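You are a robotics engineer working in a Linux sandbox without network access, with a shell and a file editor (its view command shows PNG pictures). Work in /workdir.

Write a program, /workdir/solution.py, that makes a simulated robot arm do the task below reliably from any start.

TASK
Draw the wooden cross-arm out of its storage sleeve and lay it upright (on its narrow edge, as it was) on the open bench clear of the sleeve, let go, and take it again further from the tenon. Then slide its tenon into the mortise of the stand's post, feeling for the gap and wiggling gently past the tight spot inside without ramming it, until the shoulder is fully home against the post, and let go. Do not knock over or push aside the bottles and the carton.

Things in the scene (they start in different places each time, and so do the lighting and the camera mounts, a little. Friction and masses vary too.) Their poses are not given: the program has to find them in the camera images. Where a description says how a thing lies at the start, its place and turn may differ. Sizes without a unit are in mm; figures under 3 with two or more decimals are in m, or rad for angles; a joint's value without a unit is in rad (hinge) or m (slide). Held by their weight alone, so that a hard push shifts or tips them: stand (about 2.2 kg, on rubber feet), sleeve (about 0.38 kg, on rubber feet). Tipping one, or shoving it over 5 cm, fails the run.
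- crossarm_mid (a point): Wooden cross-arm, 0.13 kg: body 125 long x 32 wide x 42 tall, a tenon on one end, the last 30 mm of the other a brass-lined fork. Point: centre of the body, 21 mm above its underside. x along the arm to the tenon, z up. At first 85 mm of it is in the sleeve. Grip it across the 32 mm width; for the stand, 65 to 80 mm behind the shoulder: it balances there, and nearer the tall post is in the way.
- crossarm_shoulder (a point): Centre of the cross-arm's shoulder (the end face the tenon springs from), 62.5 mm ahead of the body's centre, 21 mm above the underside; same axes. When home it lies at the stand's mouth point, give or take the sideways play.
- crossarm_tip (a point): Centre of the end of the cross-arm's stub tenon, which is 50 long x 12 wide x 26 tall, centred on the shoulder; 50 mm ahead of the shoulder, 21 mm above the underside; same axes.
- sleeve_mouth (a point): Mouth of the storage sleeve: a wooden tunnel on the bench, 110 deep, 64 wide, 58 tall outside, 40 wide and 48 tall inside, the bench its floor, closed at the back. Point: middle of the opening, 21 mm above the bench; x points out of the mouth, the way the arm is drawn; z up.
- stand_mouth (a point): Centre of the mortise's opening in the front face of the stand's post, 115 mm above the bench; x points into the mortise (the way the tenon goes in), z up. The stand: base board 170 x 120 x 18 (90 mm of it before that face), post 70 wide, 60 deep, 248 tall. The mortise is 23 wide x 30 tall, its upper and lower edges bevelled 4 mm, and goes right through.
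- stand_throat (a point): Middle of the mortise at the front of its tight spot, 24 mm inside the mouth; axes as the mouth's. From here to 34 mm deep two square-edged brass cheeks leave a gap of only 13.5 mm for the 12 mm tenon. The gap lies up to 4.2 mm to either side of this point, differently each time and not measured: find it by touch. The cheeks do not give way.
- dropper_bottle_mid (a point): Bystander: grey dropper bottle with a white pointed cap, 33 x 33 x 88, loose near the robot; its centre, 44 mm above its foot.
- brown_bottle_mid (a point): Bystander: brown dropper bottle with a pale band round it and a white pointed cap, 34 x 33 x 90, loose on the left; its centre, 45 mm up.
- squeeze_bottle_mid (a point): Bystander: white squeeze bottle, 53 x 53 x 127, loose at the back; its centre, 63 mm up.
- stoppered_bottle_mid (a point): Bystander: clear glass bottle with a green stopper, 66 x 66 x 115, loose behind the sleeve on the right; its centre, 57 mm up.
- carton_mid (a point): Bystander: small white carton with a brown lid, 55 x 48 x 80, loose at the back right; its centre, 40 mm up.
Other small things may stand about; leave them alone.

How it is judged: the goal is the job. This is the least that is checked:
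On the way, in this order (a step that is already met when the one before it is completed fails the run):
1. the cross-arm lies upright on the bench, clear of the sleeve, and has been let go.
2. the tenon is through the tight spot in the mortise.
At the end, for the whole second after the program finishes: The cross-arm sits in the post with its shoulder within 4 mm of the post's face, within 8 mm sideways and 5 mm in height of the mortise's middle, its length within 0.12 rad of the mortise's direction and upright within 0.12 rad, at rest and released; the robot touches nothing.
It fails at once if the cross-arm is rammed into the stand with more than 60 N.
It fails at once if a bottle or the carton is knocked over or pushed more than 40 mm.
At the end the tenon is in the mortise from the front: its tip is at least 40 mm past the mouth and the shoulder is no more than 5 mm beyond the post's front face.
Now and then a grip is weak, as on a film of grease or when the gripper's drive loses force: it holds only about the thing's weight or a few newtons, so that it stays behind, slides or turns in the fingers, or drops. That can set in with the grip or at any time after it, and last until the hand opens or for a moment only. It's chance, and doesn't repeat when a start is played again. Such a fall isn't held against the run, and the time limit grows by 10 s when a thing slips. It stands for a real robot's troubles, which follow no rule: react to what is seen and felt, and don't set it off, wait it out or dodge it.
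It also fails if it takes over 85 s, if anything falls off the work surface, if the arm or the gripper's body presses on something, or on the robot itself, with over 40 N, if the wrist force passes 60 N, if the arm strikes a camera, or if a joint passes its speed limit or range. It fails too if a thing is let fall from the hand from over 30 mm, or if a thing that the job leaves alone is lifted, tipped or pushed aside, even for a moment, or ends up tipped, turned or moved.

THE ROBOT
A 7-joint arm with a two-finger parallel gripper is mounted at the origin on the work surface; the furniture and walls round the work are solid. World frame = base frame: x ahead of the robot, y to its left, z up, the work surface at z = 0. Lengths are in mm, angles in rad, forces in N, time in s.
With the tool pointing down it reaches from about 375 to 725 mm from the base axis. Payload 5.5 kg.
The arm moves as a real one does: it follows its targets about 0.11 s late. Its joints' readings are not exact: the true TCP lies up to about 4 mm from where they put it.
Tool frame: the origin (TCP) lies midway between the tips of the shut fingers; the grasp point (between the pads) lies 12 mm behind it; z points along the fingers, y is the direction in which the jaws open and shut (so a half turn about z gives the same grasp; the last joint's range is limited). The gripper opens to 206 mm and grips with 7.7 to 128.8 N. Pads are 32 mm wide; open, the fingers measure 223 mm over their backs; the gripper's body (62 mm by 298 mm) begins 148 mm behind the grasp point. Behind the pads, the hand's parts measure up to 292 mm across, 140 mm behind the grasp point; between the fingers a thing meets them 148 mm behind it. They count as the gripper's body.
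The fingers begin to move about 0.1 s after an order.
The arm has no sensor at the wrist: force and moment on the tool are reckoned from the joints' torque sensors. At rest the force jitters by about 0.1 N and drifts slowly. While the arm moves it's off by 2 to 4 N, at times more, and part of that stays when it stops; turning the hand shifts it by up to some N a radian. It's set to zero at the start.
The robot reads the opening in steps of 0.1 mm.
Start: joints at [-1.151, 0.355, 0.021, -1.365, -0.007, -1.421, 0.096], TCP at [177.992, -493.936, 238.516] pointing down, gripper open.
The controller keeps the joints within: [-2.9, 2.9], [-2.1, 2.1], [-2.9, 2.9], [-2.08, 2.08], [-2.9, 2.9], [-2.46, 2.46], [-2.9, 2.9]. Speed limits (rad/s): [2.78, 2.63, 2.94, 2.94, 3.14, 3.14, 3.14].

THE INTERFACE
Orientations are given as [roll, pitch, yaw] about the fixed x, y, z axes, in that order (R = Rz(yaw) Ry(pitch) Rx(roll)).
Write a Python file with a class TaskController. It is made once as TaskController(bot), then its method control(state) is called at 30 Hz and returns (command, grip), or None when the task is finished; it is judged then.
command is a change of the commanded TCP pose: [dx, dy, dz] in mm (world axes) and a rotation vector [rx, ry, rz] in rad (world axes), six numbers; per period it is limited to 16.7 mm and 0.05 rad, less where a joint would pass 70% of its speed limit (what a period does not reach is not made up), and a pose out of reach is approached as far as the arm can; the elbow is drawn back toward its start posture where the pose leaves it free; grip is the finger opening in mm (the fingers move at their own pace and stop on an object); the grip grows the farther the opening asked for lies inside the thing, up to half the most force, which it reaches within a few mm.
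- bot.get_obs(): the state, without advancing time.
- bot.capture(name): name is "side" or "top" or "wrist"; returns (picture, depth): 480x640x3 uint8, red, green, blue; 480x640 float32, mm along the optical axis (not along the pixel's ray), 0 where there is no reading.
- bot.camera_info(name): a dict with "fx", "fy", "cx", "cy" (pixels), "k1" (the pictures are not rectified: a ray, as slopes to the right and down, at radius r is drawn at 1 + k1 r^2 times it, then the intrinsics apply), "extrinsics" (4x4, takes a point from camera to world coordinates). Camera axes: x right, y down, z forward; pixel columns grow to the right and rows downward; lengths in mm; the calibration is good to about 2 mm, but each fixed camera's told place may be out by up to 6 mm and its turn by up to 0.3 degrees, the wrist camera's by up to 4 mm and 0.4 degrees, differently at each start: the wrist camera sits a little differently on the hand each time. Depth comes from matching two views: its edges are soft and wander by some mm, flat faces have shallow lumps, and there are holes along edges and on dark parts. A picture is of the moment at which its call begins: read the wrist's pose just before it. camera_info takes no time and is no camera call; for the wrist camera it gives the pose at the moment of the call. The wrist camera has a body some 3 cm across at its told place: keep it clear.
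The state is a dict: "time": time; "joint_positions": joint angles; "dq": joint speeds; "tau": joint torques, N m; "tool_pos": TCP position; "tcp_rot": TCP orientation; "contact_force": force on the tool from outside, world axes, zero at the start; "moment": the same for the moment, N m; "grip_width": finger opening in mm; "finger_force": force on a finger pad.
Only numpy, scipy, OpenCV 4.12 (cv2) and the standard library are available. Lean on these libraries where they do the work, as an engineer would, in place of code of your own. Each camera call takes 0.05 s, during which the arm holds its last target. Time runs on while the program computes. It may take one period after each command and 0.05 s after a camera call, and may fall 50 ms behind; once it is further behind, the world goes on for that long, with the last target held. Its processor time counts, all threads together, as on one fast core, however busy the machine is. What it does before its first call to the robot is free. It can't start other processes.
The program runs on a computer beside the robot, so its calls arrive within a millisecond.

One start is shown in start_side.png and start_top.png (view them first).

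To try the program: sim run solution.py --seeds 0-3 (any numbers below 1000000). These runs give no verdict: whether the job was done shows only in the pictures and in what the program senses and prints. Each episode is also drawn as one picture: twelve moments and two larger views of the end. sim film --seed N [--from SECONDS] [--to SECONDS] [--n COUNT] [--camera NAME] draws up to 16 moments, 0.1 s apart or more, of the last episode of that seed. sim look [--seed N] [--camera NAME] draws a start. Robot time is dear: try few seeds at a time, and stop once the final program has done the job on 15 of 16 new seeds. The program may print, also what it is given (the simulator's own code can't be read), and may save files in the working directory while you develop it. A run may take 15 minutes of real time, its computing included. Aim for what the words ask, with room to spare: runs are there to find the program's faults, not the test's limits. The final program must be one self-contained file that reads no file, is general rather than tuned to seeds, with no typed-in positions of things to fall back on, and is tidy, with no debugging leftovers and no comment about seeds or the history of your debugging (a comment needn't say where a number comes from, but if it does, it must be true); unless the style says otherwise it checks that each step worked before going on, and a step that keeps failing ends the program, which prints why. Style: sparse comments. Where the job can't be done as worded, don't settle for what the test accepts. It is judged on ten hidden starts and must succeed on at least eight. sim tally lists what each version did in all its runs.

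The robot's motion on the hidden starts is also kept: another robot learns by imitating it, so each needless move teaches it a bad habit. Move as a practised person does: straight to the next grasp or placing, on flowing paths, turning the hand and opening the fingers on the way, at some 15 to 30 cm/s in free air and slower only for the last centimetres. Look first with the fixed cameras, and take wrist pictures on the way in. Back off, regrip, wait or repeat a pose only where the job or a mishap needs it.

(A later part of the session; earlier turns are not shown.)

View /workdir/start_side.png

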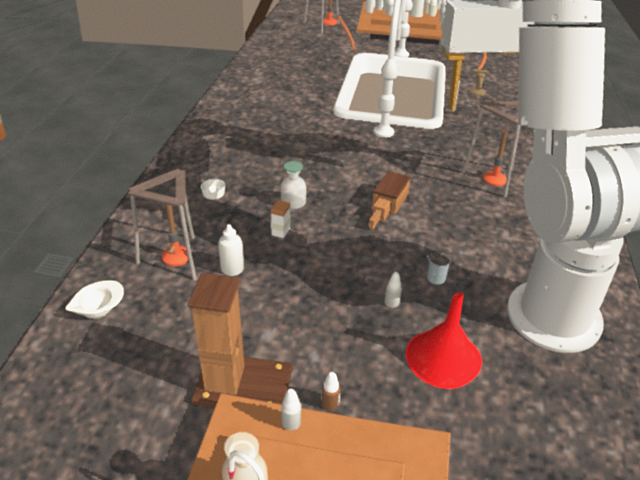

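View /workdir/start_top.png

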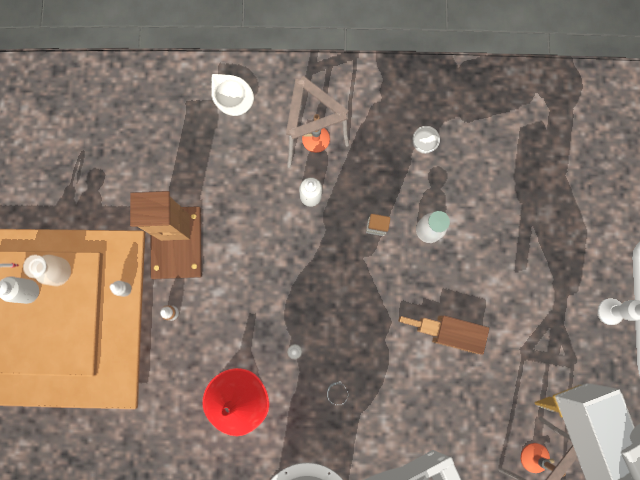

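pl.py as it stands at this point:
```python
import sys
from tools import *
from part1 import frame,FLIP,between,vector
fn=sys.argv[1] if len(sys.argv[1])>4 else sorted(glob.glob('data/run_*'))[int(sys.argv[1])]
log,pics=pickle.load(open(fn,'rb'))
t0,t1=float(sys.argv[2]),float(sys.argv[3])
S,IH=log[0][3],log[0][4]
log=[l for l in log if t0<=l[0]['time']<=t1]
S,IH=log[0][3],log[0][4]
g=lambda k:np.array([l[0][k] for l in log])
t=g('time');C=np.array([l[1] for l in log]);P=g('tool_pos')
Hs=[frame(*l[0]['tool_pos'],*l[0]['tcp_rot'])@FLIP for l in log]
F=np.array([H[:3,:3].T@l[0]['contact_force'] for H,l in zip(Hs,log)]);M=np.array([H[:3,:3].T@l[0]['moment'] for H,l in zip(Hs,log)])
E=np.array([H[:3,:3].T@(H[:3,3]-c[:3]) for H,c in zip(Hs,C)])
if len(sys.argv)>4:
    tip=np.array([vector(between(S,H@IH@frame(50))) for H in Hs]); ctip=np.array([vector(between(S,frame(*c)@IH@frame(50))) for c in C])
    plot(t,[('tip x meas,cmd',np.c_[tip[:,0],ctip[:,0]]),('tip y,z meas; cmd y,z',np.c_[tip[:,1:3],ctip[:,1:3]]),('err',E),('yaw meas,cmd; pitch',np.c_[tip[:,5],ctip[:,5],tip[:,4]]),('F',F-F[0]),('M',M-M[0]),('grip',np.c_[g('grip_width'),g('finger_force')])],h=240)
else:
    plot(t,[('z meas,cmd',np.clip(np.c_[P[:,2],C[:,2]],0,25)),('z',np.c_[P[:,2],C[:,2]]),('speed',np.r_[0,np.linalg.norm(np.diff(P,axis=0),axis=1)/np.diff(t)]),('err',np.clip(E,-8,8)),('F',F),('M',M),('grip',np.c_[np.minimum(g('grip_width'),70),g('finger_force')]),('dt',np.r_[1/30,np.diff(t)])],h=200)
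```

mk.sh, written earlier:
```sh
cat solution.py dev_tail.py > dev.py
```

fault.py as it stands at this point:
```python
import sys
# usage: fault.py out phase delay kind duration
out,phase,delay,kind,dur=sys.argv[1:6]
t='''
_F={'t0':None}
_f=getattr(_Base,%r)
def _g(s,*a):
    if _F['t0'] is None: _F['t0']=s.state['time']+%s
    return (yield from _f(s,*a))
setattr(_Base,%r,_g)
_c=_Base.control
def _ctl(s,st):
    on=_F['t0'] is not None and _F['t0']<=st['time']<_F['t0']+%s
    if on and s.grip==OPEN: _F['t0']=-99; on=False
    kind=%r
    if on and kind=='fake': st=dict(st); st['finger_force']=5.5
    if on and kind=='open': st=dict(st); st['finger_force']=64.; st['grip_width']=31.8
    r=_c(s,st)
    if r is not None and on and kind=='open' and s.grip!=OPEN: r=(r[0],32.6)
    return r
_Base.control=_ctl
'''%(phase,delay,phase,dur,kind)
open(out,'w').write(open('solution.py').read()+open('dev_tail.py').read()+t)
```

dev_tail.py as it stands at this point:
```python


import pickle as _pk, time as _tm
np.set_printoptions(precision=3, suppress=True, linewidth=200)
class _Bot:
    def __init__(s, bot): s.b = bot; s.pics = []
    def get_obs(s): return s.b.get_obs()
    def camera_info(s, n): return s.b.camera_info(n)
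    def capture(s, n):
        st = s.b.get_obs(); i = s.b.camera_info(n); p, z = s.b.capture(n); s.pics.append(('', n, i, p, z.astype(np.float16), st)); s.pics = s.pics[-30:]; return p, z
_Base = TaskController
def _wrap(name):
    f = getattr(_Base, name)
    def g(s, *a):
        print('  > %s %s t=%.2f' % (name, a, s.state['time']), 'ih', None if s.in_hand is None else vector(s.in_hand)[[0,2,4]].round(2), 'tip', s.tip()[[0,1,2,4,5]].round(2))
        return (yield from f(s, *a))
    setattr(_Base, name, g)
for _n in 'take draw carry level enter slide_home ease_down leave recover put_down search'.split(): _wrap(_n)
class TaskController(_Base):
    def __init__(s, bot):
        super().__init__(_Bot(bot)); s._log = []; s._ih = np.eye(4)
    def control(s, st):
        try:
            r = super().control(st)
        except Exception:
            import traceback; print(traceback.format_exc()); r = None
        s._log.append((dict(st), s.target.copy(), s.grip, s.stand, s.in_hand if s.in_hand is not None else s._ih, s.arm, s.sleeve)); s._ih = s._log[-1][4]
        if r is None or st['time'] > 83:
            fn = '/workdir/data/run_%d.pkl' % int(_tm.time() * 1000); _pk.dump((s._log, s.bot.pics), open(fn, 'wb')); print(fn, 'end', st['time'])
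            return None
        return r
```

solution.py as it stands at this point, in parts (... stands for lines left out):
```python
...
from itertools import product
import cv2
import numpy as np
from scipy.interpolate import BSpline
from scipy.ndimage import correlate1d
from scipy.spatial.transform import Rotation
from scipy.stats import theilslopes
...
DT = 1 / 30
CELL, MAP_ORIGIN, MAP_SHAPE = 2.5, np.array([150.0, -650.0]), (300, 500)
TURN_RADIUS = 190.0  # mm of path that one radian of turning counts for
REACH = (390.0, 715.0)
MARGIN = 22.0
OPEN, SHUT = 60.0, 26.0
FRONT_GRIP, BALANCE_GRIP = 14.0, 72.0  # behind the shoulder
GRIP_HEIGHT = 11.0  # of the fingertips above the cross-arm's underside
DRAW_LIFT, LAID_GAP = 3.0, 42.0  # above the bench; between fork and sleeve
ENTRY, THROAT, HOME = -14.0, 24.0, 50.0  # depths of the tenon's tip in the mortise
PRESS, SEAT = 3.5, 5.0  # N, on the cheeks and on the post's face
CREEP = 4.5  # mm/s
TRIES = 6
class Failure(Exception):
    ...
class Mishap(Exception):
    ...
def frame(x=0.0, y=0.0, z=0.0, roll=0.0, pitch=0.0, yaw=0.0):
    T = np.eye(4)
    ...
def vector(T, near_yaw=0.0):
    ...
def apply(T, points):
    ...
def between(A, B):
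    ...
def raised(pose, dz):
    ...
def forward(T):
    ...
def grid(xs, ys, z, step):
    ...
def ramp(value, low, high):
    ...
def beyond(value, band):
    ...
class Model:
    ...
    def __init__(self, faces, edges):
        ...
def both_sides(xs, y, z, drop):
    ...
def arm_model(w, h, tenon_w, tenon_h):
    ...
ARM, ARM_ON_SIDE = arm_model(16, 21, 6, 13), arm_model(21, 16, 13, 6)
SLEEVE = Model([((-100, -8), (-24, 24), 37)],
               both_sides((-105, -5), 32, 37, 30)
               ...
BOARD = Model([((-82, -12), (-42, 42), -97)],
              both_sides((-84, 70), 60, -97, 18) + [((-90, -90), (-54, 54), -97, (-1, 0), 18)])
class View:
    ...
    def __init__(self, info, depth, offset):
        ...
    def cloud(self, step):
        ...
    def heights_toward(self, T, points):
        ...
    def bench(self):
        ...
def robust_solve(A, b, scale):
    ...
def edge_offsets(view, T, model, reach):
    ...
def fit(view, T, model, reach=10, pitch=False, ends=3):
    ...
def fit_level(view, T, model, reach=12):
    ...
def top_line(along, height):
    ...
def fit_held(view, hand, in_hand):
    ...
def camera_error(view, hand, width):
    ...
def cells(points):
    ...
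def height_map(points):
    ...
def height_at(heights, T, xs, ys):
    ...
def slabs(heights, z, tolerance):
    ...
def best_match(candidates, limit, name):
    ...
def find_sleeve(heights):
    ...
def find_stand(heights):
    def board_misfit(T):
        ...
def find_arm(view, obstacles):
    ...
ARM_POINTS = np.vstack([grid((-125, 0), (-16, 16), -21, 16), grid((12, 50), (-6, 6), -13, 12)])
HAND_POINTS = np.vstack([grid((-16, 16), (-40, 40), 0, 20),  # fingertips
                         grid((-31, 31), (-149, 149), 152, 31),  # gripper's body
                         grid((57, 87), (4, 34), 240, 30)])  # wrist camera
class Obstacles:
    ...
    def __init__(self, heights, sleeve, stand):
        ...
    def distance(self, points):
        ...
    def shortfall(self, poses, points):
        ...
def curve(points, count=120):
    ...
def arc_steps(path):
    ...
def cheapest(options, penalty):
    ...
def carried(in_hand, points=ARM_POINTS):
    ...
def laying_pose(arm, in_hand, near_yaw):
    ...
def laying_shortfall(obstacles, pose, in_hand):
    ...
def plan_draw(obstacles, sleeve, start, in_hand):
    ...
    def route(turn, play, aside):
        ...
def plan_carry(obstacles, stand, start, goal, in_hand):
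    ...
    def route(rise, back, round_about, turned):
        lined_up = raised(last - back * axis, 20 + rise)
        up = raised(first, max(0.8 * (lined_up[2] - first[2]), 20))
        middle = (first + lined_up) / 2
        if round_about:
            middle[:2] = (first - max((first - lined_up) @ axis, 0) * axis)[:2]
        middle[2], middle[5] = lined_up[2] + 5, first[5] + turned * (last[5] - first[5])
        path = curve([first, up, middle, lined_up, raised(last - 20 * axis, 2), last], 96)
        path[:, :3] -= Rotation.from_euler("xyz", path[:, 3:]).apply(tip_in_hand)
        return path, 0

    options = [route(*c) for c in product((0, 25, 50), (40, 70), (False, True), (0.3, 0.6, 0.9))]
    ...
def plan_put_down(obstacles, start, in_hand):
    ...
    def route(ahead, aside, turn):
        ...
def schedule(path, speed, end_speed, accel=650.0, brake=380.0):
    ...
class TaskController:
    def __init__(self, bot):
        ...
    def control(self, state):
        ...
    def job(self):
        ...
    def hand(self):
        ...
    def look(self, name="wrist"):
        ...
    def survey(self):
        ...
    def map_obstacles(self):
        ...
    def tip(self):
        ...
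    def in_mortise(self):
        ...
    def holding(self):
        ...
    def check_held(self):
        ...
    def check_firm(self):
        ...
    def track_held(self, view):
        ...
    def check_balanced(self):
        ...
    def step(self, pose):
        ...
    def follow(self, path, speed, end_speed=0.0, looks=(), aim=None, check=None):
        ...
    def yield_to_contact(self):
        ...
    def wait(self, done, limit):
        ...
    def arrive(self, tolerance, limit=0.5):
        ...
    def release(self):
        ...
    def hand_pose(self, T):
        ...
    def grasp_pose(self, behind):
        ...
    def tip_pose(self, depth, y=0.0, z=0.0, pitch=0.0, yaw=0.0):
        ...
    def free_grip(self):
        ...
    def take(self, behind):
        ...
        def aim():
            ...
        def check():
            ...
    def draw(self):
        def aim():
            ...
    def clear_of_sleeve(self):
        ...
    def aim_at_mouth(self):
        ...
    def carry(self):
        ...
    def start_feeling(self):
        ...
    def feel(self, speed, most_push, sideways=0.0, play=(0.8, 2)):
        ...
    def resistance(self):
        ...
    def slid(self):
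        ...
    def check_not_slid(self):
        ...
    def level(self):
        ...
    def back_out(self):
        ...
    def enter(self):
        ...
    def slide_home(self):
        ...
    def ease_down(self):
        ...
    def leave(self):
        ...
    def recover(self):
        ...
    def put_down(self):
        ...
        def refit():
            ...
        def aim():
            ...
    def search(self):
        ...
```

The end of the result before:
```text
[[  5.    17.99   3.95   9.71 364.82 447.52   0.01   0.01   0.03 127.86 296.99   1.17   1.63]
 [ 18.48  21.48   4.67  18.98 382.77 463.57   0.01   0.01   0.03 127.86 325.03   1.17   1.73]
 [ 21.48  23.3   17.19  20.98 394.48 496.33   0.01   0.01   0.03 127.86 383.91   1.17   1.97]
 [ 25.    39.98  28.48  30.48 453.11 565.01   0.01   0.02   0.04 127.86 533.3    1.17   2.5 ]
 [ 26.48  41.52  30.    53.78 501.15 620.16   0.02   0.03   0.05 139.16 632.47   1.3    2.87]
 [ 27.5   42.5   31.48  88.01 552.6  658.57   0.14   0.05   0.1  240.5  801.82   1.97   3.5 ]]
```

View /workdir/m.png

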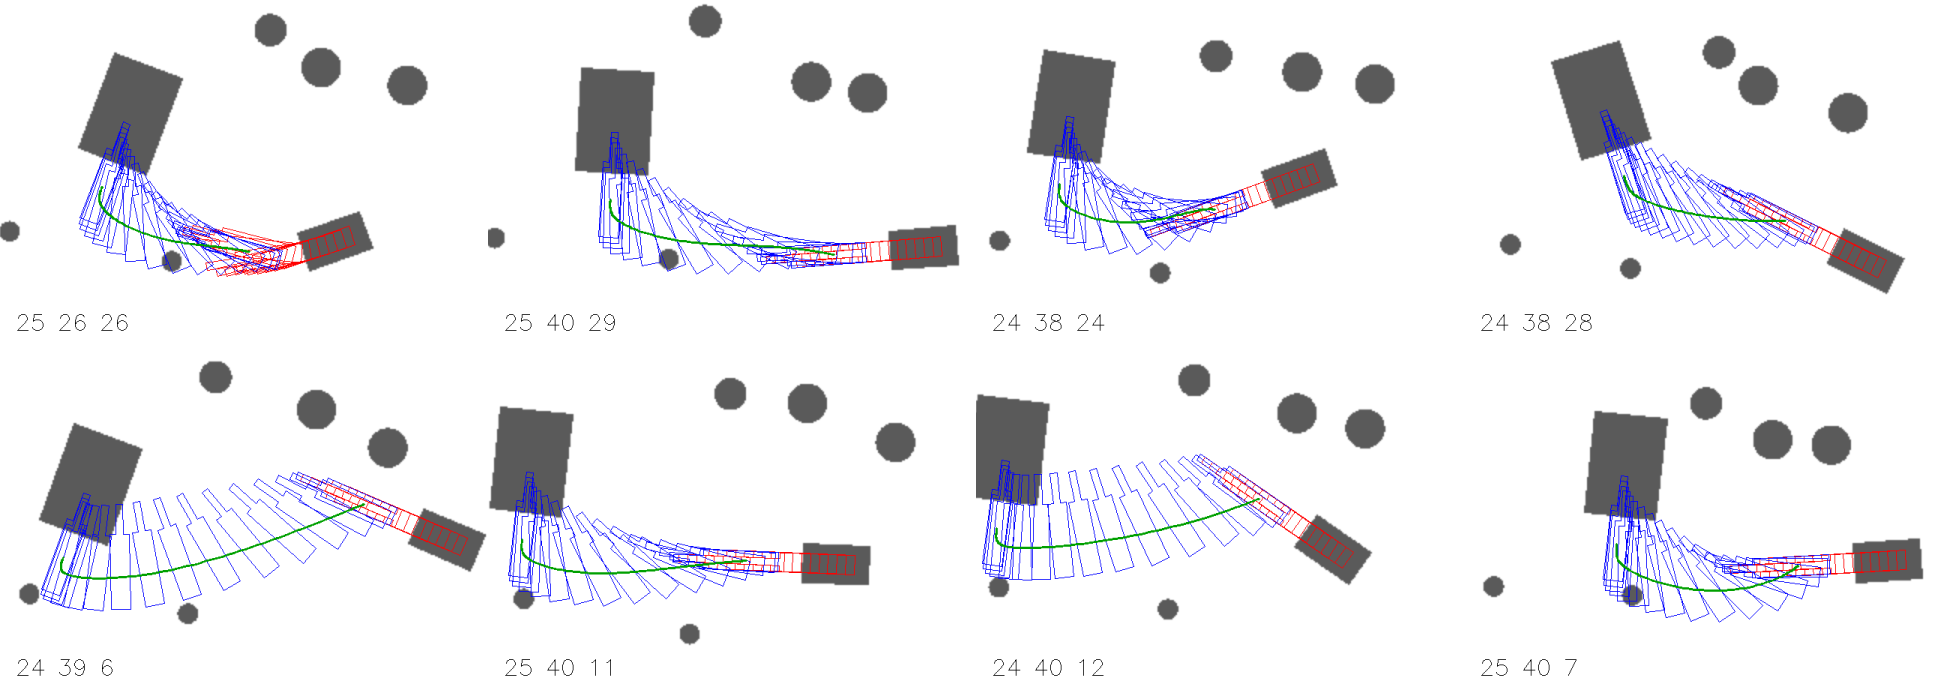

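```bash
cd /workdir; python3 - <<'E'
s=open('solution.py').read()
s=s.replace("raised(last - 20 * axis, 2), last], 96)","raised(last - min(20, back / 2) * axis, 2), last], 96)")
s=s.replace('''        return path, 0

    options = [route(*c) for c in product((0, 25, 50), (40, 70), (False, True), (0.3, 0.6, 0.9))]''','''        return path, 100 * (back < 40)

    options = [route(*c) for c in product((0, 25, 50), (18, 45, 70), (False, True), (0.3, 0.6, 0.9))]''')
open('solution.py','w').write(s)
s=open('dev_tail.py').read()
s=s.replace("        return (yield from f(s, *a))","""        r = yield from f(s, *a)
        print('        peak %.1f' % s._pk); s._pk = 0
        return r""")
s=s.replace("s._log = [];","s._log = []; s._pk = 0;").replace("        try:\n            r = super()","        s._pk = max(s._pk, np.linalg.norm(st['contact_force'] - s.mean_force))\n        try:\n            r = super()")
open('dev_tail.py','w').write(s)
E
python3 synth.py 1; sh mk.sh; sim run dev.py --seeds 9,102 | tee out.txt; sim tally | tail -2; f=($(grep -o '/workdir/data/run[0-9_]*.pkl' out.txt)); python3 pl.py ${f[0]} 3 11; sim film --seed 9 --from 4.2 --to 7 --n 16 --camera wrist
```

View /workdir/m.png

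View /workdir/pics/part_2_9.png

```text
[[ 10.49  10.49   3.95  12.49 388.35 449.08   0.01   0.02   0.03 127.86 326.47   1.17   1.73]
 [ 17.99  19.98   6.37  17.72 389.99 477.32   0.01   0.02   0.03 127.86 347.63   1.17   1.83]
 [ 20.    23.29  16.03  20.81 392.69 491.72   0.01   0.02   0.03 127.86 397.79   1.17   2.  ]
 [ 25.    40.    28.08  30.   445.59 562.25   0.01   0.02   0.04 127.86 527.8    1.17   2.47]
 [ 25.98  41.48  30.49  57.71 494.71 610.31   0.02   0.05   0.05 148.49 630.03   1.4    2.87]
 [ 27.5   42.5   32.46 106.45 535.08 672.15   0.13   0.08   0.11 268.4  767.64   2.17   3.33]]
seed 9: ran (25.08 s, 0.2 s of it while the program computed)
  peaks (forces smoothed over 0.04 s; joint_speed as a share of its limit): {'wrist_N': 16.54, 'joint_speed': 0.43}
  printed:
      > take (14.0,) t=0.17 ih None tip [-190.92 -327.07  -94.      0.      1.58]
            peak 3.5
      > draw () t=4.18 ih [13.65  9.64  0.  ] tip [-207.74 -332.07  -93.93   -0.      1.61]
            peak 2.9
      > take (72.0,) t=6.25 ih None tip [-124.55 -210.33  -91.37   -0.01    1.25]
            peak 8.8
      > carry () t=7.30 ih [73.41  9.3   0.  ] tip [-124.16 -210.46  -93.85   -0.      1.25]
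    Recovering: the hand met something.
      > recover () t=7.53 ih [73.41  9.3   0.  ] tip [-125.2  -210.93  -93.58   -0.      1.24]
      > put_down () t=7.53 ih [73.41  9.3   0.  ] tip [-125.2  -210.93  -93.58   -0.      1.24]
            peak 23.4
            peak 5.2
      > take (72.0,) t=7.88 ih None tip [-125.5  -211.1   -90.87   -0.01    1.25]
            peak 5.3
      > carry () t=8.40 ih [72.03  7.65  0.  ] tip [-124.32 -211.49  -93.83   -0.      1.25]
            peak 6.9
      > enter () t=11.03 ih [71.85 10.25 -0.01] tip [-19.87   2.3    2.04  -0.     0.01]
            peak 1.5
      > slide_home () t=12.85 ih [71.85 10.25 -0.01] tip [19.66 -0.27  0.53 -0.    0.  ]
            peak 7.5
      > ease_down () t=21.77 ih [71.85 10.25 -0.01] tip [49.04 -4.18 -0.    0.    0.  ]
            peak 4.3
      > leave () t=22.73 ih [71.39 16.09 -0.1 ] tip [47.14 -4.18  2.   -0.09  0.  ]
    final 105 -3.833595528369272 -5.230235038656582 -3.2921923559666246 -0.09766639840978564 -0.003026646346861117
            peak 6.0
    Done: the cross-arm is home in the post.
    /workdir/data/run_1799220003619.pkl end 23.7333
seed 102: ran (19.72 s, 0.32 s of it while the program computed)
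  peaks (forces smoothed over 0.04 s; joint_speed as a share of its limit): {'wrist_N': 9.96, 'joint_speed': 0.46}
  printed:
      > take (14.0,) t=0.13 ih None tip [  64.49 -198.99  -94.      0.      1.47]
            peak 3.6
      > draw () t=4.22 ih [14.53  9.56  0.  ] tip [  52.14 -202.65  -94.     -0.      1.49]
            peak 2.6
      > take (72.0,) t=5.88 ih None tip [ 94.52 -82.63 -97.    -0.     1.32]
            peak 3.3
      > carry () t=6.89 ih [74.76  9.11  0.  ] tip [ 95.51 -82.89 -93.86  -0.     1.31]
            peak 4.6
      > enter () t=9.53 ih [74.38  6.12 -0.  ] tip [-19.23  -1.06   2.48   0.     0.  ]
            peak 1.9
      > slide_home () t=11.34 ih [74.38  6.12 -0.  ] tip [19.58 -0.37  0.54 -0.    0.  ]
            peak 4.1
      > ease_down () t=16.24 ih [74.38  6.12 -0.  ] tip [49.01  1.93 -0.04  0.   -0.  ]
            peak 4.7
      > leave () t=17.27 ih [73.87 11.93 -0.09] tip [47.1   1.93  2.   -0.09 -0.  ]
    final 111 -2.6901785535228386 1.8590678738122441 -2.9168396552624762 -0.09504769231901178 0.042594498136286685
            peak 9.3
    Done: the cross-arm is home in the post.
    /workdir/data/run_1799219984464.pkl end 18.275
seed 9 drawn, picture: /workdir/pics/film_29_9.png
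seed 102 drawn, picture: /workdir/pics/film_29_102.png
2 run
version 14, dev.py: 2 runs, on seeds 9,102; peak wrist force 16 N, highest fall 0 mm, largest shift of a thing to be left alone 0 mm
The program as it stands hasn't run.
picture: /workdir/pics/part_2_9.png
```

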